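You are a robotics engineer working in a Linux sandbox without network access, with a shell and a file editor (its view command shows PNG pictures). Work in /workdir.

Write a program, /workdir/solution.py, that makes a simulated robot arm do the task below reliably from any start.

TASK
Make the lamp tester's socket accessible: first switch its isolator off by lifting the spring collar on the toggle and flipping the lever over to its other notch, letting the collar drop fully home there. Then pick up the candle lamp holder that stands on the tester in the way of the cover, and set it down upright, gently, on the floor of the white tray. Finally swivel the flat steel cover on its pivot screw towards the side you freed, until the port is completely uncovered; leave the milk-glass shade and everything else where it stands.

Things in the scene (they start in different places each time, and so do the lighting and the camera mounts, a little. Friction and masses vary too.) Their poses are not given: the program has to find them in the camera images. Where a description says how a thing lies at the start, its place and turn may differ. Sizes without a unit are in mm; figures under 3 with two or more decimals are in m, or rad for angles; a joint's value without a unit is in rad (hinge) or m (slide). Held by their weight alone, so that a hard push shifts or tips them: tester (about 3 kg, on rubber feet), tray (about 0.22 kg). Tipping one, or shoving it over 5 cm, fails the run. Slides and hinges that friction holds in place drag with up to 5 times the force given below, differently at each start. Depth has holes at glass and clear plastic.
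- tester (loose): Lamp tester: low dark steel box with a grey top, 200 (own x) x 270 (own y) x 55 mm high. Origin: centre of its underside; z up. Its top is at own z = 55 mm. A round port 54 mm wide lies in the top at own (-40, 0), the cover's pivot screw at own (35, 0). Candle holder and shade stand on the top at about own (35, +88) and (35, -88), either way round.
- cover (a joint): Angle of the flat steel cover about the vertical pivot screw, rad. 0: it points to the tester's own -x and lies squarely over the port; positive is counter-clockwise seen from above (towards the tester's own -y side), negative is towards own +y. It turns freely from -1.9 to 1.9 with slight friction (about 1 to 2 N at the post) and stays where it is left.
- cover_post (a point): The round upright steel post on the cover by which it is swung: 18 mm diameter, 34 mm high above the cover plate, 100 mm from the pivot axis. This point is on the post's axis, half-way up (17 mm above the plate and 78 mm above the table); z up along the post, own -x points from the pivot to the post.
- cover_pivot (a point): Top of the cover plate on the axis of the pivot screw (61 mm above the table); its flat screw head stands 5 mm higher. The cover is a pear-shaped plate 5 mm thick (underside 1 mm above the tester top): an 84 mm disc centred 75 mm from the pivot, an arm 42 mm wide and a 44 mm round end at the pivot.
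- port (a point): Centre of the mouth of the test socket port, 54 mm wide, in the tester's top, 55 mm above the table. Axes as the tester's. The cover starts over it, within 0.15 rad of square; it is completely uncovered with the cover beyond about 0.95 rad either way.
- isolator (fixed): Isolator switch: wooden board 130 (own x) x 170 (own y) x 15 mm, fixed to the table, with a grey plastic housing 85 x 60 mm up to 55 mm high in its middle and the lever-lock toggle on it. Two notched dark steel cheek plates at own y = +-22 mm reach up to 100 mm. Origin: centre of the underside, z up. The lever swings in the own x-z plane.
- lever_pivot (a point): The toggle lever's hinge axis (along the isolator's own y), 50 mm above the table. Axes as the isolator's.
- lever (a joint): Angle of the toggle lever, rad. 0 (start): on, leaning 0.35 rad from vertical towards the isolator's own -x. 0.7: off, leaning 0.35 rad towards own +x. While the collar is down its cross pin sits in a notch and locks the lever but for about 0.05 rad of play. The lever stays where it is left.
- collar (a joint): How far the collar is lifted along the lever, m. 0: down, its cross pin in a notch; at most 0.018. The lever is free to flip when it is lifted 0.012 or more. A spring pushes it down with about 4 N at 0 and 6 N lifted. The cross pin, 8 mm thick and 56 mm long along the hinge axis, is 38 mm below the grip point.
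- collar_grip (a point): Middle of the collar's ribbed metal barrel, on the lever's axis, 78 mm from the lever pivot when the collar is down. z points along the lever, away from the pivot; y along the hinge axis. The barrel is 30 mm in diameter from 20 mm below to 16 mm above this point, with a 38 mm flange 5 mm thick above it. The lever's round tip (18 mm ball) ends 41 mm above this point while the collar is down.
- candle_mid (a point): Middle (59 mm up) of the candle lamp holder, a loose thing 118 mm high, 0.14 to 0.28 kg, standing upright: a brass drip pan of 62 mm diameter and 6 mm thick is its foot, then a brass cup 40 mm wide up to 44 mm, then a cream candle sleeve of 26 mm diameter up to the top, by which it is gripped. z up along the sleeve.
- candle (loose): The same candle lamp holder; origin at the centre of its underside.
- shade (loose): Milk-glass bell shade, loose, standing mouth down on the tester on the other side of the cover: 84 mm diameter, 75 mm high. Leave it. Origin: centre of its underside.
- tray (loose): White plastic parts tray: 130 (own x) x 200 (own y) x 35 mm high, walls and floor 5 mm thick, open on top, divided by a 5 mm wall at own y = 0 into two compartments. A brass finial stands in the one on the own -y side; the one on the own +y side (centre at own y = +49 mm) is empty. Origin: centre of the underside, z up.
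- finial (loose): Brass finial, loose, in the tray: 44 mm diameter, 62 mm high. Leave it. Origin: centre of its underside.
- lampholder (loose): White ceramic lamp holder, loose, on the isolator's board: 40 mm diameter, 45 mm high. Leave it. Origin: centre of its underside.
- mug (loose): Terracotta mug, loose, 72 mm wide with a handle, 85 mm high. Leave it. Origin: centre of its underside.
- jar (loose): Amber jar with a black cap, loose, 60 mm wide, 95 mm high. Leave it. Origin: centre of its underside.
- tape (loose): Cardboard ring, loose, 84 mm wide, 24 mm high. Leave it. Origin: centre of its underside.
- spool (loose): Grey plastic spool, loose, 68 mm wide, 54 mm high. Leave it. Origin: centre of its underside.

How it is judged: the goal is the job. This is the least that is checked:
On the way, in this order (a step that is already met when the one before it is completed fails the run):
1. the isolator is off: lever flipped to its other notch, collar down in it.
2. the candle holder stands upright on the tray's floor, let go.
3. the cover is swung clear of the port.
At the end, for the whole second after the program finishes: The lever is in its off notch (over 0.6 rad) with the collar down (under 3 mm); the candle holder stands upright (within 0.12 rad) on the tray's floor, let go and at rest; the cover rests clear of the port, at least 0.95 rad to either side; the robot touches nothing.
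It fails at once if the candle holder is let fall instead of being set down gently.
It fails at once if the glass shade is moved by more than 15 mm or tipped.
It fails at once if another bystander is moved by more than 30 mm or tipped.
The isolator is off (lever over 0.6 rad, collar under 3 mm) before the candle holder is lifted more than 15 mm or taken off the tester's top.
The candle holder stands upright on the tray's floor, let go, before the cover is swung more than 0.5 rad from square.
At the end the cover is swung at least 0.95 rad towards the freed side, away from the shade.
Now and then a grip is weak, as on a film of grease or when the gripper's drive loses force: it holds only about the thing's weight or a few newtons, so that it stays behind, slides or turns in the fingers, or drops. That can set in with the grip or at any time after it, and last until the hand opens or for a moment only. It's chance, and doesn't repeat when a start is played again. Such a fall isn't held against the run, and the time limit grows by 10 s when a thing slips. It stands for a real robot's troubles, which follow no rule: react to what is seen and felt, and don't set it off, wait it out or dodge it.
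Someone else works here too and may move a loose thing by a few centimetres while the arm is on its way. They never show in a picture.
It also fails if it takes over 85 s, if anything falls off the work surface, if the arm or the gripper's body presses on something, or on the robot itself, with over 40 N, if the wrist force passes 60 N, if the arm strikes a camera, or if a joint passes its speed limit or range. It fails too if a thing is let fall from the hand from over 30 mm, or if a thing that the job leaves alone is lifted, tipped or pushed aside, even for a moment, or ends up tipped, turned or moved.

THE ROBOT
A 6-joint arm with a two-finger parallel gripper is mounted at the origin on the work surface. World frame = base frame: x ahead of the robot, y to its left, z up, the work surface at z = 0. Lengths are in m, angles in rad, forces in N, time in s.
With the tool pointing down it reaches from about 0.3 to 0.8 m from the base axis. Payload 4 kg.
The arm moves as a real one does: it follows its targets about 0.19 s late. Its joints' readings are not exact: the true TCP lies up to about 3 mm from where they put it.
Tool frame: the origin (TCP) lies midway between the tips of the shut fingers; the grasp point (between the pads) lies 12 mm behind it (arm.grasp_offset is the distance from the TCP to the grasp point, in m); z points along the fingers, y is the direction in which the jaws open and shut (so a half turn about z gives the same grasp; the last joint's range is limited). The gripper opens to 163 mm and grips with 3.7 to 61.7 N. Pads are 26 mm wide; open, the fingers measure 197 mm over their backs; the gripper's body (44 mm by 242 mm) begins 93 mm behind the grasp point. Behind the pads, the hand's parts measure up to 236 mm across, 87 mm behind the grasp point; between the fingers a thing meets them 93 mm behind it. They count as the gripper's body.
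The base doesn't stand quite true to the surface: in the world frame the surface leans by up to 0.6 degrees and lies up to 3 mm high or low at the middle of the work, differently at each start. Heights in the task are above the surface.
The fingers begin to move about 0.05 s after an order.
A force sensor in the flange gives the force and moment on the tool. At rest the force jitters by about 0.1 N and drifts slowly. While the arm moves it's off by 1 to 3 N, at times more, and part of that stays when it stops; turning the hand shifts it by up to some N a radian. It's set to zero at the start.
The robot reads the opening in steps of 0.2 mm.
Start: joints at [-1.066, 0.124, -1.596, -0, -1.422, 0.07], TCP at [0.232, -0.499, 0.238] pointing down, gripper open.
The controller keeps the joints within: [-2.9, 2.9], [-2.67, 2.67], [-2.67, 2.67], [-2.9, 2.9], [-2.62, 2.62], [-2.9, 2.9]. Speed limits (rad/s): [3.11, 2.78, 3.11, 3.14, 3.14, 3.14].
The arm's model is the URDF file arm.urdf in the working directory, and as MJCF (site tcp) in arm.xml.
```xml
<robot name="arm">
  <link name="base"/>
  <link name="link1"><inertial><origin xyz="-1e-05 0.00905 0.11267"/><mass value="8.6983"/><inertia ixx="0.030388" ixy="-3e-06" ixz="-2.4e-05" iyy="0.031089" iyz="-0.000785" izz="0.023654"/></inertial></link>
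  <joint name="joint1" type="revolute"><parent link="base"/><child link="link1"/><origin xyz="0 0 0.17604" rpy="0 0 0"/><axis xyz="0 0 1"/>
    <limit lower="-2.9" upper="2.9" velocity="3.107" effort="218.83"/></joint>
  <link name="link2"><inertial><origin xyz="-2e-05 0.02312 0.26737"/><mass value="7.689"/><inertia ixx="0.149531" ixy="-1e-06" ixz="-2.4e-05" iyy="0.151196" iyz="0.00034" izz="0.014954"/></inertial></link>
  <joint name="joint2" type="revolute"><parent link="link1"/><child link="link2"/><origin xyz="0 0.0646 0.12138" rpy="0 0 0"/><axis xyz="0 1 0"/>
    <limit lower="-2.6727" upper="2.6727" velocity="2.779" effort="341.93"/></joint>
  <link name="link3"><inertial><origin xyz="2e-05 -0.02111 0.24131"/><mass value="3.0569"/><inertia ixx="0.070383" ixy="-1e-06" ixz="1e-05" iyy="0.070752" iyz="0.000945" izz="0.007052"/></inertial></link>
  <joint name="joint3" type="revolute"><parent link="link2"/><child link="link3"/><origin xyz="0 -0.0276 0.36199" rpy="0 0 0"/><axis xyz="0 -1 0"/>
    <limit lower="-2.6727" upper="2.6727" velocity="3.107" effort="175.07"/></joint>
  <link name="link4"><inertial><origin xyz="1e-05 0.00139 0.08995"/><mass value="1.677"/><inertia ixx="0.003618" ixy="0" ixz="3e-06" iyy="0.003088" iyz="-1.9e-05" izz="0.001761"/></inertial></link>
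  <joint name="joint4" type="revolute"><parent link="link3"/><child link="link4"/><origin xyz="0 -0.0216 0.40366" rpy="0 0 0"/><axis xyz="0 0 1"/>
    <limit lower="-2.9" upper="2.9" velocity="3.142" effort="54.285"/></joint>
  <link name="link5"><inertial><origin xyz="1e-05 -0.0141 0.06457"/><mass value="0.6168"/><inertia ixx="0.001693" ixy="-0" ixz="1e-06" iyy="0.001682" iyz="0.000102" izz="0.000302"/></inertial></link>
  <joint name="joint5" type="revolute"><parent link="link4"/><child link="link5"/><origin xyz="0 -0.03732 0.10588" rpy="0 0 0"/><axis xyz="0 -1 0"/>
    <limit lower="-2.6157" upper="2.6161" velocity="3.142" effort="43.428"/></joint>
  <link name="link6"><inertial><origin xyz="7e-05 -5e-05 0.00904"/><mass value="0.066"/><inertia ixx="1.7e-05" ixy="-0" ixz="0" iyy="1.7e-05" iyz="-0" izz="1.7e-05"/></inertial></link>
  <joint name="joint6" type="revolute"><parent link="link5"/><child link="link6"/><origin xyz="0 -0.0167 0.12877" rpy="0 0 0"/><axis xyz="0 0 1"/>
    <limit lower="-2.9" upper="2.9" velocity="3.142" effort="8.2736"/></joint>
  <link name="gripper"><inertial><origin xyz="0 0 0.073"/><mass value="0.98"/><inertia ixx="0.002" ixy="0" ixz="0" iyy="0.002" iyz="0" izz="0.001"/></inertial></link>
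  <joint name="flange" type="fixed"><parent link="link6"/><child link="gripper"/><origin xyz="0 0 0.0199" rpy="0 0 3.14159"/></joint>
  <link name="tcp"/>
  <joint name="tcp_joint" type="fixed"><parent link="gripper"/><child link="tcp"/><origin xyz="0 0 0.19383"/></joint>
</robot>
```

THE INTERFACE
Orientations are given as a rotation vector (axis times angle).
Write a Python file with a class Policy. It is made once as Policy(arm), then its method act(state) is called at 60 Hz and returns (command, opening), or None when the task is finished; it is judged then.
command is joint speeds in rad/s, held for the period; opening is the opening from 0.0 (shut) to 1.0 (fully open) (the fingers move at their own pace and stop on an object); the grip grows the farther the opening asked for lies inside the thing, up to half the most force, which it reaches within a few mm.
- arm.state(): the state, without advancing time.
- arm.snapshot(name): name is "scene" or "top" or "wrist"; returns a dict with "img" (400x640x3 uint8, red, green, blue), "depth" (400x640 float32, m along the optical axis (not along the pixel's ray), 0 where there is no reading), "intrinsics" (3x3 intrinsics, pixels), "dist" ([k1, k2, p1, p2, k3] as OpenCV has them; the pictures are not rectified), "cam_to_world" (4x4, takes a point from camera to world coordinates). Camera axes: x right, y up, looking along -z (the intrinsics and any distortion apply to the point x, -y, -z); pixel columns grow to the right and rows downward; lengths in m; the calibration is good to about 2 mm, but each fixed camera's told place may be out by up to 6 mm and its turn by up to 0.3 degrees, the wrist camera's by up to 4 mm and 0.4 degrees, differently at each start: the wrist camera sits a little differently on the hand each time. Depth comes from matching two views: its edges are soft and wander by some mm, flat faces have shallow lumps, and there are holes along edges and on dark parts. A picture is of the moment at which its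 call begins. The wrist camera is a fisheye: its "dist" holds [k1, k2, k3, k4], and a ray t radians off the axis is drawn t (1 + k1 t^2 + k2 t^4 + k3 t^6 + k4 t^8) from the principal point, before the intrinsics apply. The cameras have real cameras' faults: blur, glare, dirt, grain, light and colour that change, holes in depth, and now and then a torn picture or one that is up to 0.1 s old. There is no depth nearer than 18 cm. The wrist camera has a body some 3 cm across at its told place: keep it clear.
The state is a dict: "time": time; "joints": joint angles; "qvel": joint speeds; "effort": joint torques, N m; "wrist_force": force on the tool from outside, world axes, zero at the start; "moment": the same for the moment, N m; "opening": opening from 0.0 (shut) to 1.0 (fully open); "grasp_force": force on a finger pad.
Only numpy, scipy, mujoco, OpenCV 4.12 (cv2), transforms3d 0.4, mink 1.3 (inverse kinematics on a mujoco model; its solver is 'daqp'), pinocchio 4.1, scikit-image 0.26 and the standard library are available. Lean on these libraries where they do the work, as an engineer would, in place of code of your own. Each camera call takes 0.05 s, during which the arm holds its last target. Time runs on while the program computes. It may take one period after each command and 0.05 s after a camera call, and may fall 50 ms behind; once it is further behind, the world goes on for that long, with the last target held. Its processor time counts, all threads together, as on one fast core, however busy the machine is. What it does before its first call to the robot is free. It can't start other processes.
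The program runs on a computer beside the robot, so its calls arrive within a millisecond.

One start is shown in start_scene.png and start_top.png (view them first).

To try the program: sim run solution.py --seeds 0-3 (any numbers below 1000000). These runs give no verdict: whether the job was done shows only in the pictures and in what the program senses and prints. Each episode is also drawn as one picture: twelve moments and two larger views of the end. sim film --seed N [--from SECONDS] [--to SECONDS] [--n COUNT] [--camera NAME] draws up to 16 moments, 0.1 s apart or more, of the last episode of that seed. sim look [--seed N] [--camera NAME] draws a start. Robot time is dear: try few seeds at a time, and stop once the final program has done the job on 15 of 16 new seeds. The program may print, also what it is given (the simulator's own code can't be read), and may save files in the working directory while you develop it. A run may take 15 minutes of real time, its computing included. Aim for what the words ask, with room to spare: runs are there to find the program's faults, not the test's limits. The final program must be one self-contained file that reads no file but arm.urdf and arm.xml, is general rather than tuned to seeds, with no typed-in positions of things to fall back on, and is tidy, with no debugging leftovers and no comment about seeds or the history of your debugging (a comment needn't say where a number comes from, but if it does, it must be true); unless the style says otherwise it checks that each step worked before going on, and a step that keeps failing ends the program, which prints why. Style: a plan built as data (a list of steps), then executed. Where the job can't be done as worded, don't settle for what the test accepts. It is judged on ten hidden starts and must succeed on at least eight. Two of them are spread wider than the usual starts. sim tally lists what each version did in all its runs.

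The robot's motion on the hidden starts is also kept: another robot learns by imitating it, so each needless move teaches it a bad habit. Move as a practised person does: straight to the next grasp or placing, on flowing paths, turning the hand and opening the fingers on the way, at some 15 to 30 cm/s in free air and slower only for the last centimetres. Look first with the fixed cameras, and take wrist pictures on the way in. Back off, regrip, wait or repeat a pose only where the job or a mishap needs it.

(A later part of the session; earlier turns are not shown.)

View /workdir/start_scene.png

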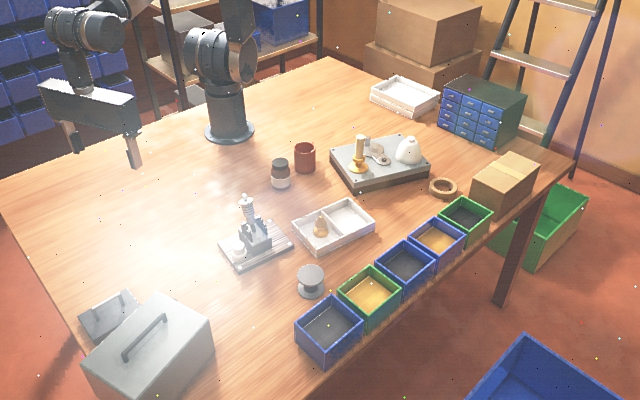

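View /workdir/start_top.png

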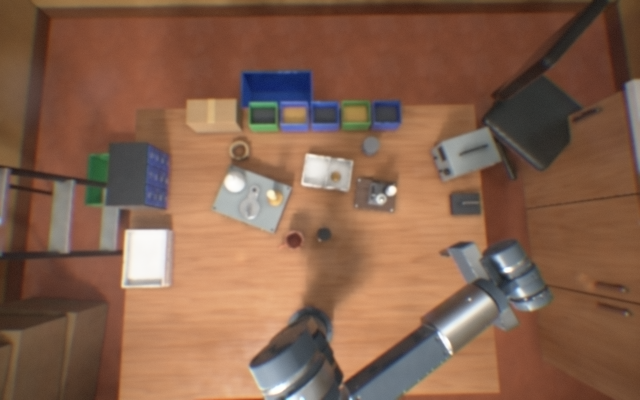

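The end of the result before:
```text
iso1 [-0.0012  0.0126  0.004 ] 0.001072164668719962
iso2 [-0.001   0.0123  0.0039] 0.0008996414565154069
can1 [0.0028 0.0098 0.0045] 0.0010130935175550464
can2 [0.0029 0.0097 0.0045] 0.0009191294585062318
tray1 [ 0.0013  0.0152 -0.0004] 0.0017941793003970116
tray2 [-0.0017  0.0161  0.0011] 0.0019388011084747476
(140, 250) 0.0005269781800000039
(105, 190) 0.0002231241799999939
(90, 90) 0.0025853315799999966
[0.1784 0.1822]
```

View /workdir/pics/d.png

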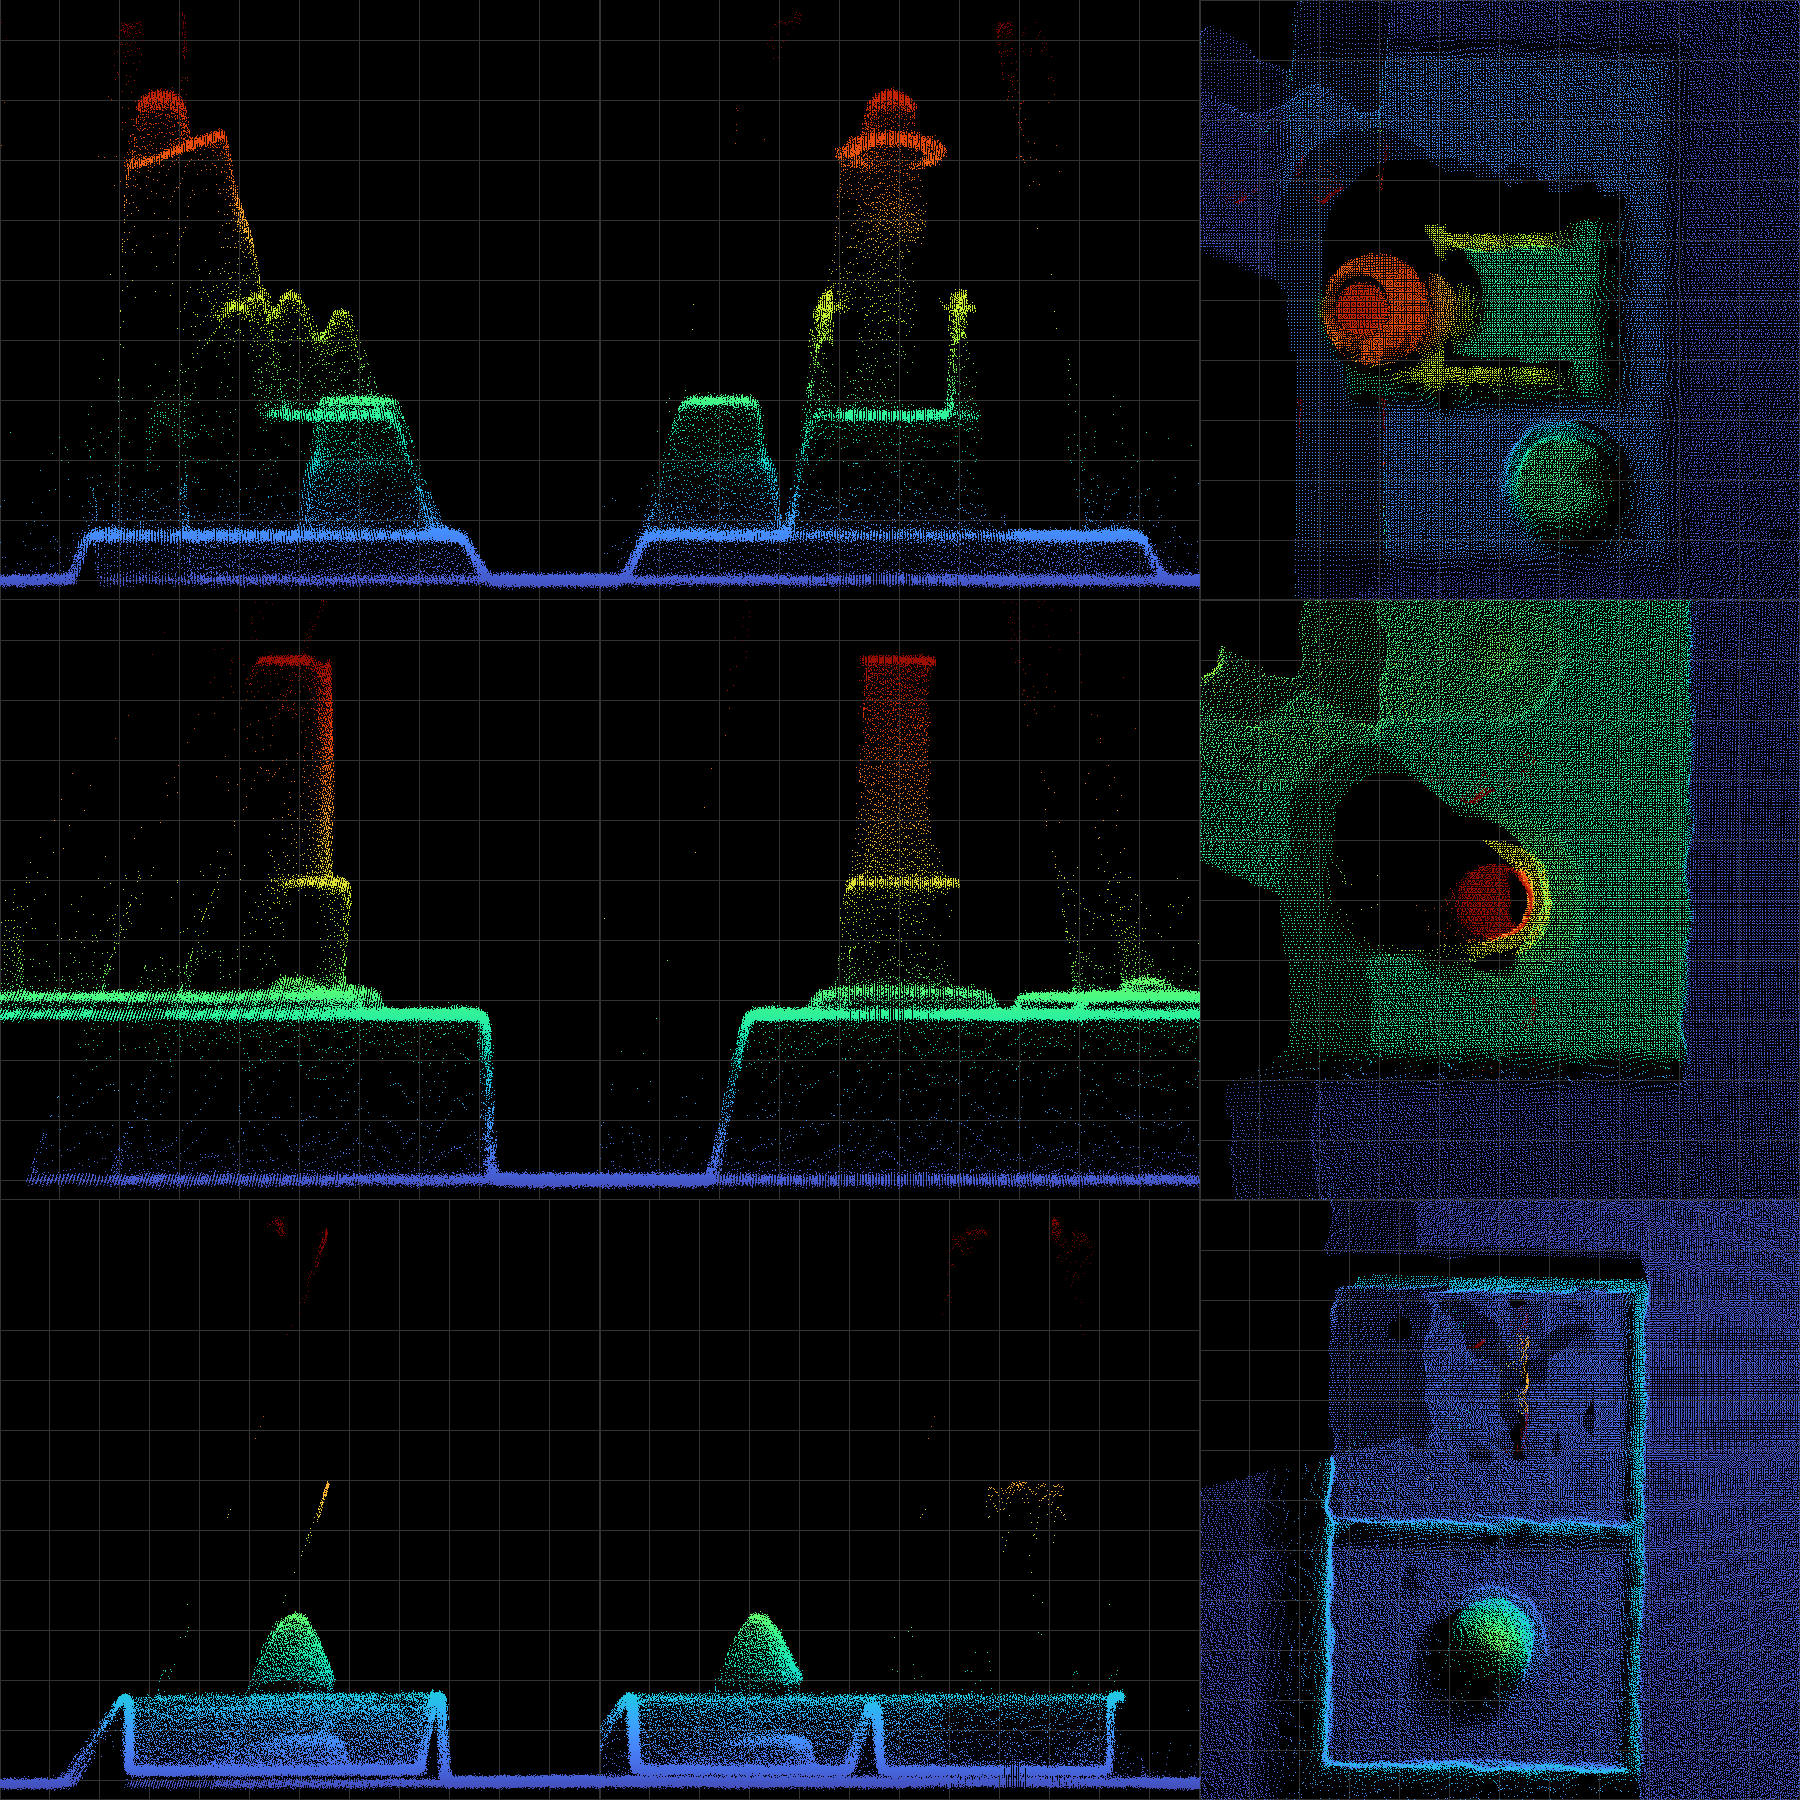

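```bash
cd /workdir; cat > dev/a_perc.py <<'E'
"""Switch the isolator off, move the candle holder to the tray, swing the cover open.

Things are found by their shape in depth pictures: roughly with the fixed cameras, then
finely with the wrist camera on the way in. The job is the list PLAN at the end of the
file. Each step is a generator that yields joint speeds, checks its own result, and raises
Failed if that is not right. Units are m, rad, N and s, unless a name or comment says mm.
"""
from collections import deque
from dataclasses import dataclass
from typing import Callable

import cv2
import mujoco
import numpy as np
from scipy import fft, ndimage
from scipy.interpolate import BSpline
from scipy.optimize import least_squares
from scipy.spatial.transform import Rotation

cv2.setNumThreads(1)

DT = 1 / 60
MM = 0.001
UP = np.array([0.0, 0.0, 1.0])

# The things, each in its own frame.
TESTER_TOP = 0.055
COVER_PIVOT_X = 0.035
POST_RADIUS = 0.100
SEAT_X, SEAT_Y = 0.035, 0.088       # where candle holder and shade stand on the tester
LEVER_PIVOT_Z = 0.050
LEVER_LEAN = 0.35
LEVER_OFF = 0.70
COLLAR_RADIUS = 0.078
CANDLE_HEIGHT = 0.118
TRAY_FLOOR = 0.005
TRAY_SPOT_Y = 0.049


class Failed(Exception):
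    """A step did not reach its result."""


def wrap(angle):
    return (angle + np.pi) % (2 * np.pi) - np.pi


def ease(u):
    u = np.clip(u, 0.0, 1.0)
    return u * u * (3 - 2 * u)


def turn(axis, angle):
    return Rotation.from_euler(axis, angle).as_matrix()


def place(pose, local):
    """World position of a point given in the frame of pose = (x, y, z, yaw, joints...)."""
    return pose[:3] + turn("z", pose[3]) @ np.asarray(local, float)


# ---------------------------------------------------------------------------------------
# Shapes: signed distances in mm, in the thing's own frame. Parts that stand on something
# reach far below it, so that a point of the support counts as lying inside them.

DEEP = -60


def _solid(*gaps):
    outside = np.sqrt(sum(np.maximum(g, 0) ** 2 for g in gaps))
    return outside + np.minimum(np.maximum.reduce(gaps), 0)


def box(x, y, z, length, width, low, high):
    return _solid(abs(x) - length / 2, abs(y) - width / 2, np.maximum(low - z, z - high))


def rod(x, y, z, diameter, low, high):
    return _solid(np.sqrt(x * x + y * y) - diameter / 2, np.maximum(low - z, z - high))


def union(*parts):
    return np.minimum.reduce(parts)


def rotated(a, b, angle):
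    c, s = np.cos(angle), np.sin(angle)
    return c * a + s * b, c * b - s * a


def isolator_shape(x, y, z, lever, lift):
    along, across = rotated(z - LEVER_PIVOT_Z / MM, x, lever - LEVER_LEAN)
    along = along - COLLAR_RADIUS / MM
    collar = along - lift / MM
    return union(box(x, y, z, 130, 170, DEEP, 15), box(x, y, z, 85, 60, DEEP, 55),
                 box(x, abs(y) - 22, z, 66, 6, 50, 92),
                 rod(across, y, collar, 30, -20, 16), rod(across, y, collar, 38, 16, 21),
                 np.sqrt(across ** 2 + y ** 2 + (along - np.clip(along, 0, 32)) ** 2) - 9)


def tester_shape(x, y, z, cover):
    u, v = rotated(x - COVER_PIVOT_X / MM, y, cover)
    return union(box(x, y, z, 200, 270, DEEP, 55), rod(u + 75, v, z, 84, 0, 61),
                 box(u + 30, v, z, 60, 42, 0, 61), rod(u, v, z, 44, 0, 61),
                 rod(u + POST_RADIUS / MM, v, z, 18, 0, 95))


def tray_shape(x, y, z):
    hollow = box(x, abs(y) - 48.75, z, 120, 92.5, 5, 100)
    return union(np.maximum(box(x, y, z, 130, 200, DEEP, 35), -hollow),
                 rod(x, y + 49, z, 32, 0, 50))


def candle_shape(x, y, z, underside=DEEP):
    return union(rod(x, y, z, 62, underside, 6), rod(x, y, z, 40, 0, 44), rod(x, y, z, 26, 0, 118))


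def shade_shape(x, y, z):
    return union(rod(x, y, z, 80, DEEP, 30), rod(x, y, z, 60, 0, 58), rod(x, y, z, 30, 0, 75))


# ---------------------------------------------------------------------------------------
# Seeing: point clouds, height maps, template search and shape fitting.

CELL = 0.006
GRID = (160, 256)                   # the height maps cover the table within the arm's reach
GRID_X, GRID_Y = np.meshgrid(np.arange(GRID[0]) * CELL, (np.arange(GRID[1]) - GRID[1] // 2) * CELL,
                             indexing="ij")
BELOW_ARM = 0.205                   # anything higher above the table is the robot itself
TEMPLATE_YAWS = 48


def cell_of(x, y):
    i = np.rint((x - GRID_X[0, 0]) / CELL).astype(int)
    j = np.rint((y - GRID_Y[0, 0]) / CELL).astype(int)
    return np.clip(i, 0, GRID[0] - 1), np.clip(j, 0, GRID[1] - 1)


def around(point, radius):
    return (GRID_X - point[0]) ** 2 + (GRID_Y - point[1]) ** 2 < radius ** 2


@dataclass
class View:
    """One depth picture: points as (x, y, height above the table), and the table's plane."""
    points: np.ndarray
    near_edge: np.ndarray
    plane: np.ndarray

    def table_z(self, x, y):
        return self.plane[0] * x + self.plane[1] * y + self.plane[2]

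    def world(self):
        x, y, height = self.points.T
        return np.stack([x, y, height + self.table_z(x, y)], axis=1)

    def without(self, unwanted):
        return View(self.points[~unwanted], self.near_edge[~unwanted], self.plane)

    def height_map(self):
        """Mean height in each cell, NaN where nothing was seen."""
        x, y, height = self.points.T
        index = np.ravel_multi_index(cell_of(x, y), GRID)
        count, total = (np.bincount(index, w, GRID_X.size).reshape(GRID).astype(np.float32)
                        for w in (None, height))
        seen = cv2.GaussianBlur(np.minimum(count, 1), (0, 0), 0.7)
        mean = cv2.GaussianBlur(total / np.maximum(count, 1), (0, 0), 0.7)
        return np.where(seen > 0.3, mean / np.maximum(seen, 0.3), np.nan)


def merged(maps):
    """Height maps laid over each other, the first on top."""
    result = maps[0]
    for other in maps[1:]:
        result = np.where(np.isnan(result), other, result)
    return result


def table_plane(points, noise):
    """Robust fit of z = a x + b y + c to the largest level area near z = 0."""
    points = points[abs(points[:, 2]) < 0.035]
    points = points[::len(points) // 3000 + 1].astype(float)
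    if len(points) < 200:
        return None
    basis = np.c_[points[:, :2], np.ones(len(points))]
    plane = np.array([0.0, 0.0, np.median(points[:, 2])])
    for scale in (6, 4, 3, 2, 2, 2):
        error = (basis @ plane - points[:, 2]) / (scale * noise)
        weighted = basis.T * np.exp(-2 * error ** 2)
        plane = np.linalg.lstsq(weighted @ basis, weighted @ points[:, 2], rcond=None)[0]
    return plane


class Cameras:
    def __init__(self, arm):
        self.arm = arm
        self.rays = {}

    def view(self, name):
        """Take a picture; None if it does not show the table."""
        shot = self.arm.snapshot(name)
        wrist = name == "wrist"
        stride = 2 if wrist else 1
        depth = np.ascontiguousarray(shot["depth"][::stride, ::stride])
        if name not in self.rays:
            self.rays[name] = self._rays(shot, stride, wrist)
        valid = depth > 0
        near_edge = valid
        if wrist:
            # Soft edges leave points in mid-air, in a steep slope along the line of sight.
            cross = cv2.getStructuringElement(cv2.MORPH_CROSS, (3, 3))
            step = cv2.dilate(depth, cross) - cv2.erode(np.where(valid, depth, np.float32(9)), cross)
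            near_edge = cv2.dilate((valid & (step > 0.012 * depth)).astype(np.uint8), np.ones((9, 9))) > 0
            valid = valid & (step < 0.04 * depth)
        to_world = np.asarray(shot["cam_to_world"], np.float32)
        points = cv2.transform(self.rays[name] * depth[..., None], to_world[:3])
        x, y, z = np.moveaxis(points, 2, 0)
        valid = valid & (x > 0) & (x < GRID_X.max()) & (abs(y) < GRID_Y.max())
        valid &= (z > -0.04) & (z < BELOW_ARM)
        points = points[valid]
        plane = table_plane(points, 0.001 if wrist else 0.003)
        if plane is None:
            return None
        view = View(points, near_edge[valid], plane)
        points[:, 2] -= view.table_z(points[:, 0], points[:, 1])
        return view

    @staticmethod
    def _rays(shot, stride, fisheye):
        rows, columns = shot["depth"].shape
        pixels = np.stack(np.meshgrid(np.arange(0, columns, stride), np.arange(0, rows, stride)), -1)
        undistort = cv2.fisheye.undistortPoints if fisheye else cv2.undistortPoints
        flat = undistort(pixels.reshape(-1, 1, 2).astype(np.float32), np.asarray(shot["intrinsics"], float),
                         np.asarray(shot["dist"], float)).reshape(pixels.shape)
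        return np.dstack([flat[..., 0], -flat[..., 1], -np.ones(flat.shape[:2], np.float32)])


class Model:
    """A thing's shape, with what is needed to find it in a height map and fit it to points.

    size: footprint and height in mm. joints: values to start a fit from, the usual one first.
    ceiling: heights above this are left out of the search, as other things may stand there.
    """

    def __init__(self, shape, size, joints=((),), is_round=False, ceiling=1.0):
        self.shape, self.size, self.joints = shape, np.array(size), joints
        self.is_round, self.ceiling = is_round, ceiling
        self.yaws = wrap(np.arange(1 if is_round else TEMPLATE_YAWS) * 2 * np.pi / TEMPLATE_YAWS)
        self._make_templates()

    def _make_templates(self):
        fine, half, rim = 3, 34, 12
        side = 2 * half + 1
        ticks = (np.arange(side * fine) - side * fine // 2) * CELL / MM / fine
        x, y = np.meshgrid(ticks, ticks, indexing="ij")
        top = np.zeros(x.shape, np.float32)
        for z in range(1, self.size[2] + 1, 2):
            top[self.shape(x, y, np.full(x.shape, z), *self.joints[0]) <= 0] = min(z * MM, self.ceiling)
        mask = ((abs(x) < self.size[0] / 2 + rim) & (abs(y) < self.size[1] / 2 + rim)).astype(np.float32)

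        def turned(image, yaw):
            matrix = cv2.getRotationMatrix2D((len(ticks) // 2,) * 2, np.degrees(yaw), 1)
            return cv2.resize(cv2.warpAffine(image, matrix, image.shape), (side, side),
                              interpolation=cv2.INTER_AREA)

        def spectrum(image):
            padded = np.pad(image, [(0, n - side) for n in GRID])
            return fft.rfft2(np.roll(padded, (-half, -half), (0, 1))).conj()

        self.spectra = []
        for yaw in self.yaws:
            height, weight = cv2.GaussianBlur(turned(top, yaw), (0, 0), 0.9), turned(mask, yaw)
            self.spectra.append([spectrum(weight * height ** power) for power in range(3)])
        self.energy = float((weight * height ** 2).sum())

    def search(self, heights, region, support=0.0, yaw=None):
        """Best match centred within the region: (score up to 1, pose with z = support)."""
        seen = ~np.isnan(heights)
        above = np.where(seen, np.clip(heights - support, -0.004, self.ceiling), 0).astype(np.float32)
        known, first, second = (fft.rfft2(a) for a in (seen.astype(np.float32), above, above * above))
        cells = np.flatnonzero(region)
        best = (-1.0, None)
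        for angle, (mask, height, square) in zip(self.yaws, self.spectra):
            if yaw is not None and not self.is_round and abs(wrap(angle - yaw)) > 0.45:
                continue
            common = fft.irfft2(first * height, GRID).ravel()[cells]
            total = fft.irfft2(second * mask + known * square, GRID).ravel()[cells]
            score = 2.1 * common / (total + 0.1 * self.energy)   # the constant penalises a glimpse
            k = score.argmax()
            if score[k] > best[0]:
                best = (score[k], np.array([GRID_X.flat[cells[k]], GRID_Y.flat[cells[k]], support, angle]))
        return best

    def fit(self, view, guess, support=0.0):
        """Pose (x, y, z, yaw, joints...) that lays the shape on the points near the guess, or None."""
        near = view.points[view.near_edge]
        u, v = rotated(near[:, 0] - guess[0], near[:, 1] - guess[1], guess[3])
        height = (near[:, 2] - support) / MM
        inside = ((abs(u) / MM < self.size[0] / 2 + 12) & (abs(v) / MM < self.size[1] / 2 + 12)
                  & (height > -5) & (height < self.size[2] + 15))
        if inside.sum() < 120:
            return None
        chosen = np.flatnonzero(inside)[::inside.sum() // 1400 + 1]
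        u, v, height = u[chosen].astype(float) / MM, v[chosen].astype(float) / MM, height[chosen].astype(float)

        def gaps(values):
            x, y = rotated(u - values[0], v - values[1], 0.0 if self.is_round else values[2])
            return np.minimum(height, self.shape(x, y, height, *values[3:]))

        rigid = [0.0] * (2 if self.is_round else 3)
        start = min((rigid + list(j) for j in self.joints), key=lambda s: np.minimum(abs(gaps(s)), 5).sum())
        found = least_squares(gaps, start, loss="cauchy", f_scale=2.0, x_scale="jac", max_nfev=12, ftol=1e-3)
        if np.mean(abs(found.fun) < 3) < 0.6:
            return None
        x, y, _ = place(guess, [found.x[0] * MM, found.x[1] * MM, 0])
        yaw = guess[3] + (0.0 if self.is_round else found.x[2])
        return np.array([x, y, view.table_z(x, y) + support, yaw, *found.x[3:]])

E
cat > dev/t1.py <<'E'
import pickle,glob,time
from a_perc import *
np.set_printoptions(precision=4,suppress=True,linewidth=170)
class A:
    def snapshot(s,n): return s.d[n]
a=A();t=time.process_time()
ISO=Model(isolator_shape,(130,170,165),[(l,h) for l in np.linspace(0,.7,6) for h in (0,.013)])
TES=Model(tester_shape,(200,270,95),[(c,) for c in sorted(np.arange(-12,13)*.15,key=abs)],ceiling=.06)
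TRAY=Model(tray_shape,(130,200,50));CAN=Model(candle_shape,(62,62,118),is_round=True);SH=Model(shade_shape,(84,84,75),is_round=True)
print('init',time.process_time()-t)
reach=around((0,0),.85)&~around((0,0),.28)
def survey(s):
    a.d=pickle.load(open(f'data/s{s}.pkl','rb'));cam=Cameras(a);t=time.process_time()
    m=[cam.view(n).height_map() for n in('top','scene')];H=merged(m);t1=time.process_time()
    o={k:M.search(H,reach) for k,M in(('iso',ISO),('tes',TES),('tray',TRAY))}
    print(s,round(t1-t,3),round(time.process_time()-t1,3))
    for k,M in(('iso',ISO),('tes',TES),('tray',TRAY)):
        print('  ',k,round(o[k][0],3),o[k][1],'else',M.search(H,reach&~around(o[k][1],.07))[0].round(3),'flip',M.search(H,reach,yaw=o[k][1][3]+np.pi)[0].round(3),'scene only',*M.search(m[1],reach))
    p=o['tes'][1];r=[]
    for f in 0,np.pi:
      for side in 1,-1:
        q=p+[0,0,0,f];c=CAN.search(H,around(place(q,[.035,.088*side,0]),.025),.055);h=SH.search(H,around(place(q,[.035,-.088*side,0]),.025),.055)
        r.append((c[0]+h[0],q,c[1]));print('    ',round(c[0],2),round(h[0],2),end='')
    print();b=max(r,key=lambda x:x[0]);return o['iso'][1],b[1],b[2],o['tray'][1]
S=[survey(s) for s in range(12)]
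for e in 0,1:
  cam=Cameras(a)
  for f in sorted(glob.glob(f'data/e{e}/0*.pkl')):
    tag,st,s=pickle.load(open(f,'rb'));a.d={'wrist':s};t=time.process_time()
    M,g,sup={'iso':(ISO,S[e][0],0),'pos':(TES,S[e][1],0),'can':(CAN,S[e][2],.055),'tra':(TRAY,S[e][3],0)}[tag[:3]]
    v=cam.view('wrist');t1=time.process_time();sc,p=M.search(v.height_map(),around(g,.08),sup,g[3]);t2=time.process_time()
    r=M.fit(v,p,sup) if sc>.4 else None
    print(tag,round(sc,2),r,np.round(np.diff([t,t1,t2,time.process_time()])*1000),v.plane)
E
python dev/t1.py
```

```text
init 8.517072231
0 0.897 0.114
   iso 0.979 [ 0.534 -0.006  0.     0.   ] else 0.825 flip 0.824 scene only 0.9105405 [ 0.522   0.      0.     -0.1309]
   tes 0.99 [ 0.402  -0.366   0.     -0.7854] else 0.857 flip 0.99 scene only 0.9831016 [ 0.39   -0.36    0.     -0.7854]
   tray 0.909 [ 0.504   0.408   0.     -0.3927] else 0.764 flip 0.764 scene only 0.76428324 [ 0.492   0.414   0.     -0.3927]
     0.73 0.79     0.95 0.99     0.02 0.44     0.3 0.15
1 0.084 0.128
   iso 0.963 [ 0.45   -0.426   0.     -0.2618] else 0.822 flip 0.842 scene only 0.9457935 [ 0.444  -0.42    0.     -0.2618]
   tes 0.991 [ 0.606  -0.048   0.     -0.1309] else 0.853 flip 0.991 scene only 0.98503816 [ 0.606  -0.054   0.     -0.1309]
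   tray 0.899 [0.522 0.264 0.    0.   ] else 0.759 flip 0.689 scene only 0.7507969 [0.516 0.264 0.    0.   ]
     0.95 0.98     0.75 0.74     0.27 0.08     0.02 0.42
2 0.14 0.132
   iso 0.951 [ 0.714  -0.09    0.     -0.5236] else 0.8 flip 0.837 scene only 0.92027175 [ 0.69   -0.072   0.     -0.7854]
   tes 0.99 [0.576 0.306 0.    0.   ] else 0.869 flip 0.99 scene only 0.98374087 [ 0.564   0.312   0.     -3.1416]
   tray 0.903 [ 0.522  -0.27    0.     -0.2618] else 0.763 flip 0.763 scene only 0.8298745 [ 0.504  -0.258   0.     -0.1309]
     0.75 0.8     0.94 0.99     0.52 0.29     0.17 0.63
3 0.827 0.088
   iso 0.969 [ 0.414  -0.438   0.     -0.9163] else 0.828 flip 0.831 scene only 0.945525 [ 0.402  -0.426   0.     -0.9163]
   tes 0.991 [ 0.63   -0.078   0.     -0.2618] else 0.846 flip 0.99 scene only 0.98483026 [ 0.624  -0.072   0.     -0.2618]
   tray 0.944 [0.534 0.384 0.    0.   ] else 0.778 flip 0.778 scene only 0.7626162 [0.522 0.39  0.    0.   ]
     0.93 0.99     0.71 0.8     0.3 0.11     0.09 0.43
4 0.096 0.116
   iso 0.971 [ 0.702  -0.102   0.     -0.5236] else 0.799 flip 0.841 scene only 0.943188 [ 0.684  -0.09    0.     -0.6545]
   tes 0.99 [0.498 0.306 0.    0.   ] else 0.866 flip 0.99 scene only 0.9777493 [0.492 0.306 0.    0.   ]
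   tray 0.898 [ 0.504 -0.348  0.     0.   ] else 0.748 flip 0.748 scene only 0.81229454 [ 0.498 -0.342  0.     0.   ]
     0.74 0.73     0.95 0.98     0.02 0.4     0.25 0.04
5 0.593 0.127
   iso 0.951 [ 0.564   0.402   0.     -0.5236] else 0.799 flip 0.843 scene only 0.9023438 [ 0.546   0.408   0.     -0.7854]
   tes 0.992 [ 0.486 -0.384  0.     0.   ] else 0.875 flip 0.992 scene only 0.9838087 [ 0.486 -0.384  0.     0.   ]
   tray 0.854 [ 0.54    0.024   0.     -0.1309] else 0.729 flip 0.702 scene only 0.80659115 [ 0.534   0.024   0.     -0.2618]
     0.72 0.71     0.96 0.99     0.06 0.25     0.09 0.1
6 0.099 0.133
   iso 0.941 [ 0.594   0.366   0.     -0.1309] else 0.8 flip 0.842 scene only 0.9405381 [0.582 0.378 0.    0.   ]
   tes 0.99 [ 0.498  -0.378   0.     -0.1309] else 0.861 flip 0.99 scene only 0.9819572 [ 0.498  -0.372   0.     -0.1309]
   tray 0.92 [ 0.66   -0.066   0.      0.2618] else 0.748 flip 0.697 scene only 0.8203052 [ 0.654  -0.06    0.      0.2618]
     0.97 0.99     0.75 0.75     0.09 0.09     0.01 0.23
7 0.097 0.132
   iso 0.976 [0.588  0.132  0.     0.6545] else 0.797 flip 0.834 scene only 0.9252708 [0.582  0.138  0.     0.6545]
   tes 0.99 [ 0.474  -0.432   0.     -0.1309] else 0.881 flip 0.989 scene only 0.98436284 [ 0.468  -0.42    0.     -0.1309]
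   tray 0.851 [ 0.534   0.384   0.     -0.1309] else 0.752 flip 0.752 scene only 0.7563986 [ 0.528   0.39    0.     -0.1309]
     0.93 0.98     0.75 0.75     0.1 0.14     0.09 0.24
8 0.187 0.103
   iso 0.958 [ 0.45   -0.372   0.     -0.2618] else 0.819 flip 0.831 scene only 0.94495815 [ 0.432  -0.36    0.     -0.3927]
   tes 0.991 [0.54   0.3    0.     0.1309] else 0.854 flip 0.99 scene only 0.97781897 [0.54   0.306  0.     0.1309]
   tray 0.907 [ 0.546  -0.072   0.     -0.2618] else 0.788 flip 0.788 scene only 0.8435094 [ 0.546  -0.06    0.     -0.1309]
     0.73 0.81     0.96 0.99     0.02 0.41     0.28 0.08
9 0.439 0.119
   iso 0.97 [0.648  0.048  0.     0.5236] else 0.821 flip 0.825 scene only 0.91593146 [ 0.636   0.048   0.     -0.3927]
   tes 0.994 [ 0.414  -0.288   0.     -0.1309] else 0.86 flip 0.994 scene only 0.98491395 [ 0.39   -0.282   0.     -0.1309]
   tray 0.883 [ 0.414   0.264   0.     -0.2618] else 0.792 flip 0.77 scene only 0.74241483 [0.39   0.27   0.     0.1309]
     0.77 0.76     0.95 0.99     0.05 0.28     0.11 0.05
10 0.09 0.122
   iso 0.979 [0.522  0.06   0.     0.9163] else 0.803 flip 0.825 scene only 0.92031264 [0.522  0.072  0.     0.7854]
   tes 0.993 [ 0.57   -0.24    0.      0.1309] else 0.852 flip 0.993 scene only 0.9825075 [ 0.57   -0.228   0.      0.1309]
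   tray 0.893 [ 0.516   0.396   0.     -0.1309] else 0.772 flip 0.772 scene only 0.83446044 [ 0.516   0.414   0.     -0.1309]
     0.78 0.77     0.96 0.98     0.21 0.36     0.22 0.41
11 0.174 0.14
   iso 0.951 [ 0.45   -0.456   0.     -0.2618] else 0.81 flip 0.85 scene only 0.90839505 [ 0.426  -0.45    0.     -0.5236]
   tes 0.993 [ 0.426   0.3     0.     -0.6545] else 0.862 flip 0.992 scene only 0.97844326 [ 0.426   0.294   0.     -0.6545]
   tray 0.918 [ 0.594 -0.072  0.     0.   ] else 0.791 flip 0.791 scene only 0.812093 [ 0.588 -0.072  0.     0.   ]
     0.95 0.99     0.73 0.74     0.17 0.04     0.03 0.32
iso1_mv 0.0 None [17.  6.  0.] [0.0044 0.0079 0.0039]
iso1_mv 0.03 None [6. 8. 0.] [0.0043 0.0085 0.0041]
iso1_mv 0.49 [ 0.5376 -0.0081  0.0061  0.0072  0.      0.    ] [ 6. 12. 36.] [0.0035 0.0094 0.0043]
iso1_mv 0.79 [ 0.5275 -0.0078  0.0057 -0.0291  0.      0.    ] [ 6.  8. 36.] [0.0028 0.0105 0.0043]
iso1_mv 0.92 [ 0.5256 -0.0078  0.005  -0.0147  0.0031 -0.    ] [ 7.  8. 30.] [0.0019 0.0113 0.0041]
iso1_mv 0.94 [ 0.5245 -0.0077  0.0042  0.0009 -0.004   0.0002] [ 7. 10. 38.] [0.0009 0.0118 0.0039]
iso1_mv 0.97 [ 0.5247 -0.0079  0.0035 -0.0054 -0.0067  0.0004] [ 5.  7. 22.] [-0.0001  0.0123  0.0037]
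iso1_mv 0.97 [ 0.5238 -0.0094  0.0032 -0.0145 -0.0081 -0.0003] [ 5.  5. 21.] [-0.0006  0.0123  0.0037]
iso1 0.97 [ 0.5239 -0.0095  0.0031 -0.0102 -0.0105 -0.0001] [ 5.  5. 20.] [-0.0005  0.0123  0.0035]
iso2_mv 0.97 [ 0.524  -0.0096  0.0031 -0.0194 -0.0107 -0.    ] [ 8.  9. 27.] [-0.0008  0.0123  0.0037]
iso2_mv 0.96 [ 0.5241 -0.0101  0.0032 -0.0064 -0.0035 -0.    ] [ 7.  8. 30.] [-0.0011  0.0122  0.0039]
iso2 0.91 [ 0.5241 -0.01    0.0032 -0.0152 -0.0087  0.0001] [ 6.  7. 29.] [-0.0005  0.0123  0.0036]
can1_mv 0.19 None [7. 4. 0.] [-0.0006  0.0123  0.0036]
can1_mv 0.2 None [8. 4. 0.] [-0.0005  0.012   0.0037]
can1_mv 0.31 None [7. 4. 0.] [0.0001 0.0121 0.0038]
can1_mv 0.86 [ 0.3588 -0.4464  0.0541  0.    ] [ 6.  4. 12.] [0.001  0.0116 0.0039]
can1_mv 0.96 [ 0.3585 -0.4454  0.0548  0.    ] [ 8.  5. 11.] [0.0012 0.0114 0.0044]
can1_mv 0.97 [ 0.3591 -0.4449  0.0553  0.    ] [6. 4. 9.] [0.0022 0.0105 0.0042]
can1_mv 0.97 [ 0.3605 -0.445   0.0558  0.    ] [6. 4. 8.] [0.0027 0.0101 0.0044]
can1_mv 0.97 [ 0.3609 -0.4447  0.0561  0.    ] [5. 3. 7.] [0.0024 0.0101 0.0047]
can1 0.98 [ 0.3612 -0.4448  0.0561  0.    ] [6. 3. 8.] [0.0029 0.0096 0.0044]
can2_mv 0.97 [ 0.361  -0.4446  0.0561  0.    ] [6. 4. 8.] [0.0026 0.0099 0.0046]
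can2_mv 0.98 [ 0.3607 -0.4449  0.0562  0.    ] [7. 3. 8.] [0.003  0.0094 0.0043]
can2 0.97 [ 0.3604 -0.4449  0.0562  0.    ] [6. 5. 8.] [0.0027 0.0097 0.0046]
post1_mv 0.96 [ 0.3953 -0.3624  0.0021 -0.7921  0.0574] [ 7.  8. 18.] [0.0031 0.0095 0.0043]
post1_mv 0.98 [ 0.3949 -0.362   0.002  -0.7987  0.0581] [ 7. 10. 29.] [0.0031 0.0094 0.0042]
post1 0.99 [ 0.3942 -0.3638  0.0017 -0.7793  0.0208] [ 5.  7. 20.] [0.0033 0.0093 0.0037]
post2_mv 0.99 [ 0.3943 -0.3638  0.0017 -0.8004  0.0321] [ 7.  7. 26.] [0.0034 0.0092 0.0037]
post2_mv 0.99 [ 0.3944 -0.3629  0.0017 -0.7845  0.0402] [ 7.  7. 23.] [0.0032 0.0094 0.0038]
post2 0.98 [ 0.394  -0.3637  0.0017 -0.7873  0.0289] [ 7.  9. 30.] [0.0032 0.0094 0.0039]
tray1_mv 0.0 None [7. 7. 0.] [0.0031 0.0092 0.0037]
tray1_mv 0.01 None [6. 7. 0.] [0.0034 0.009  0.0034]
tray1_mv 0.61 None [ 5.  6. 10.] [0.0033 0.0094 0.0032]
tray1_mv 0.88 [ 0.5035  0.3988  0.008  -0.4059] [ 9. 10. 24.] [0.0037 0.0094 0.0024]
tray1_mv 0.9 [ 0.4992  0.4001  0.0074 -0.3889] [ 6.  6. 14.] [0.0039 0.01   0.0015]
tray1_mv 0.92 [ 0.5015  0.4001  0.0067 -0.4082] [ 6.  7. 11.] [0.0034 0.0105 0.0008]
tray1_mv 0.93 [ 0.4999  0.4002  0.0059 -0.3859] [ 8.  9. 22.] [0.0033 0.0107 0.    ]
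tray1_mv 0.92 [ 0.4984  0.4009  0.0055 -0.3954] [ 5.  7. 11.] [ 0.0033  0.0109 -0.0005]
tray1 0.92 [ 0.4971  0.402   0.0054 -0.3932] [ 7.  9. 12.] [ 0.0029  0.0112 -0.0005]
tray2_mv 0.91 [ 0.4976  0.4011  0.0053 -0.402 ] [ 6.  9. 11.] [ 0.0029  0.0108 -0.0005]
tray2_mv 0.9 [ 0.4972  0.4008  0.0054 -0.4025] [ 6.  8. 13.] [ 0.0027  0.0112 -0.0004]
tray2 0.89 [ 0.4967  0.4005  0.0054 -0.4054] [ 6.  8. 15.] [ 0.0033  0.0108 -0.0006]
iso1_mv 0.91 [ 0.4521 -0.4281  0.0028 -0.1417  0.012  -0.001 ] [11.  6. 27.] [-0.0077  0.0007  0.0066]
iso1_mv 0.92 [ 0.4517 -0.4281  0.0028 -0.1438  0.0079 -0.0011] [ 5.  7. 24.] [-0.0079  0.0008  0.0067]
iso1_mv 0.93 [ 0.4519 -0.4269  0.0028 -0.1415  0.0065 -0.0008] [ 7.  9. 34.] [-0.0079  0.0011  0.0069]
iso1_mv 0.94 [ 0.4515 -0.4263  0.0028 -0.1412  0.0091 -0.0006] [ 6.  8. 22.] [-0.0082  0.0019  0.0073]
iso1_mv 0.95 [ 0.4506 -0.4257  0.0027 -0.1369  0.0117 -0.0007] [ 5.  6. 20.] [-0.0083  0.0023  0.0074]
iso1_mv 0.96 [ 0.4504 -0.4256  0.0025 -0.1512 -0.0005 -0.0004] [ 7.  9. 37.] [-0.0088  0.0026  0.0076]
iso1_mv 0.97 [ 0.4496 -0.4267  0.0024 -0.1496  0.0046 -0.0007] [ 6.  6. 24.] [-0.0091  0.0027  0.0076]
iso1_mv 0.97 [ 0.4494 -0.4272  0.0022 -0.1402 -0.013  -0.0005] [ 6.  6. 20.] [-0.0098  0.003   0.0079]
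iso1 0.97 [ 0.4487 -0.4263  0.0022 -0.1401 -0.0001 -0.0007] [ 7.  8. 19.] [-0.0095  0.003   0.0077]
iso2_mv 0.97 [ 0.4489 -0.4264  0.0022 -0.1412  0.0007 -0.0008] [ 5.  6. 18.] [-0.0098  0.0032  0.008 ]
iso2_mv 0.97 [ 0.4496 -0.4269  0.0021 -0.1435 -0.0084 -0.0005] [ 7.  8. 23.] [-0.0095  0.0031  0.0077]
iso2 0.92 [ 0.4498 -0.4264  0.002  -0.1427 -0.0061 -0.0006] [ 9.  9. 21.] [-0.0095  0.0031  0.0076]
can1_mv 0.0 None [9. 5. 0.] [-0.0093  0.0031  0.0077]
can1_mv 0.21 None [8. 5. 0.] [-0.0095  0.0029  0.0077]
can1_mv 0.17 None [6. 4. 0.] [-0.0095  0.0026  0.0076]
can1_mv 0.77 [0.6599 0.0202 0.0561 0.    ] [ 6.  4. 10.] [-0.0092  0.0021  0.0072]
can1_mv 0.98 [0.6598 0.021  0.056  0.    ] [5. 3. 8.] [-0.0092  0.0016  0.007 ]
can1_mv 0.98 [0.66   0.0219 0.0558 0.    ] [8. 4. 9.] [-0.0088  0.0012  0.0065]
can1_mv 0.97 [0.6587 0.0213 0.0557 0.    ] [ 7.  4. 15.] [-0.0088  0.0009  0.0065]
can1_mv 0.96 [0.6586 0.0215 0.0556 0.    ] [ 6.  3. 11.] [-0.0086  0.0008  0.0063]
can1 0.97 [0.6588 0.0217 0.0556 0.    ] [ 7.  4. 10.] [-0.009   0.0007  0.0065]
can2_mv 0.96 [0.6591 0.0213 0.0556 0.    ] [ 7.  4. 14.] [-0.0088  0.0007  0.0064]
can2_mv 0.97 [0.659  0.0215 0.0555 0.    ] [ 6.  3. 12.] [-0.0087  0.0007  0.0062]
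can2 0.96 [0.6591 0.0216 0.0554 0.    ] [ 7.  4. 11.] [-0.0089  0.0007  0.0062]
post1_mv 0.97 [ 0.605  -0.0557  0.0008 -0.1678  0.0767] [ 6.  7. 17.] [-0.0091  0.0006  0.0063]
post1_mv 0.98 [ 0.6048 -0.0555  0.0008 -0.1787  0.0795] [ 7. 10. 17.] [-0.009   0.0006  0.0063]
post1 0.99 [ 0.6063 -0.0575  0.0009 -0.164   0.056 ] [ 6.  6. 22.] [-0.0091  0.0008  0.0065]
post2_mv 0.99 [ 0.6058 -0.0563  0.0008 -0.1825  0.0675] [ 6.  6. 20.] [-0.009   0.0007  0.0064]
post2_mv 0.99 [ 0.6061 -0.0562  0.0008 -0.1782  0.0779] [ 5.  6. 27.] [-0.0091  0.0008  0.0063]
post2 0.98 [ 0.6065 -0.0556  0.0006 -0.1929  0.1018] [ 8.  6. 19.] [-0.0092  0.001   0.0063]
tray1_mv 0.88 [0.5252 0.2446 0.002  0.028 ] [ 8.  6. 17.] [-0.0091  0.0009  0.0066]
tray1_mv 0.88 [0.5249 0.2448 0.002  0.0376] [ 8. 18. 24.] [-0.0093  0.0008  0.0066]
tray1_mv 0.89 [0.5244 0.2447 0.0019 0.0194] [ 7.  9. 18.] [-0.009   0.0007  0.0064]
tray1_mv 0.89 [0.5241 0.2453 0.0018 0.0162] [ 8.  8. 18.] [-0.0091  0.0009  0.0063]
tray1_mv 0.89 [0.5243 0.2452 0.0017 0.0271] [ 6.  7. 15.] [-0.0088  0.0008  0.0062]
tray1_mv 0.89 [0.5241 0.246  0.0016 0.0128] [ 7.  9. 19.] [-0.0083  0.0008  0.0057]
tray1_mv 0.86 [0.5234 0.2466 0.0015 0.0202] [ 7.  8. 21.] [-0.0085  0.0007  0.0057]
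tray1_mv 0.88 [0.5234 0.25   0.0015 0.0262] [ 8. 10. 19.] [-0.008   0.001   0.0054]
tray1 0.87 [0.5235 0.2498 0.0014 0.023 ] [ 8. 13. 18.] [-0.0082  0.0009  0.0055]
tray2_mv 0.86 [0.523  0.2501 0.0014 0.0223] [ 7.  8. 20.] [-0.0083  0.0009  0.0056]
tray2_mv 0.84 [0.5228 0.2459 0.0013 0.03  ] [ 8. 11. 11.] [-0.0082  0.0011  0.0053]
tray2 0.84 [0.523  0.2501 0.0011 0.0267] [11. 11. 18.] [-0.0083  0.001   0.0052]
```

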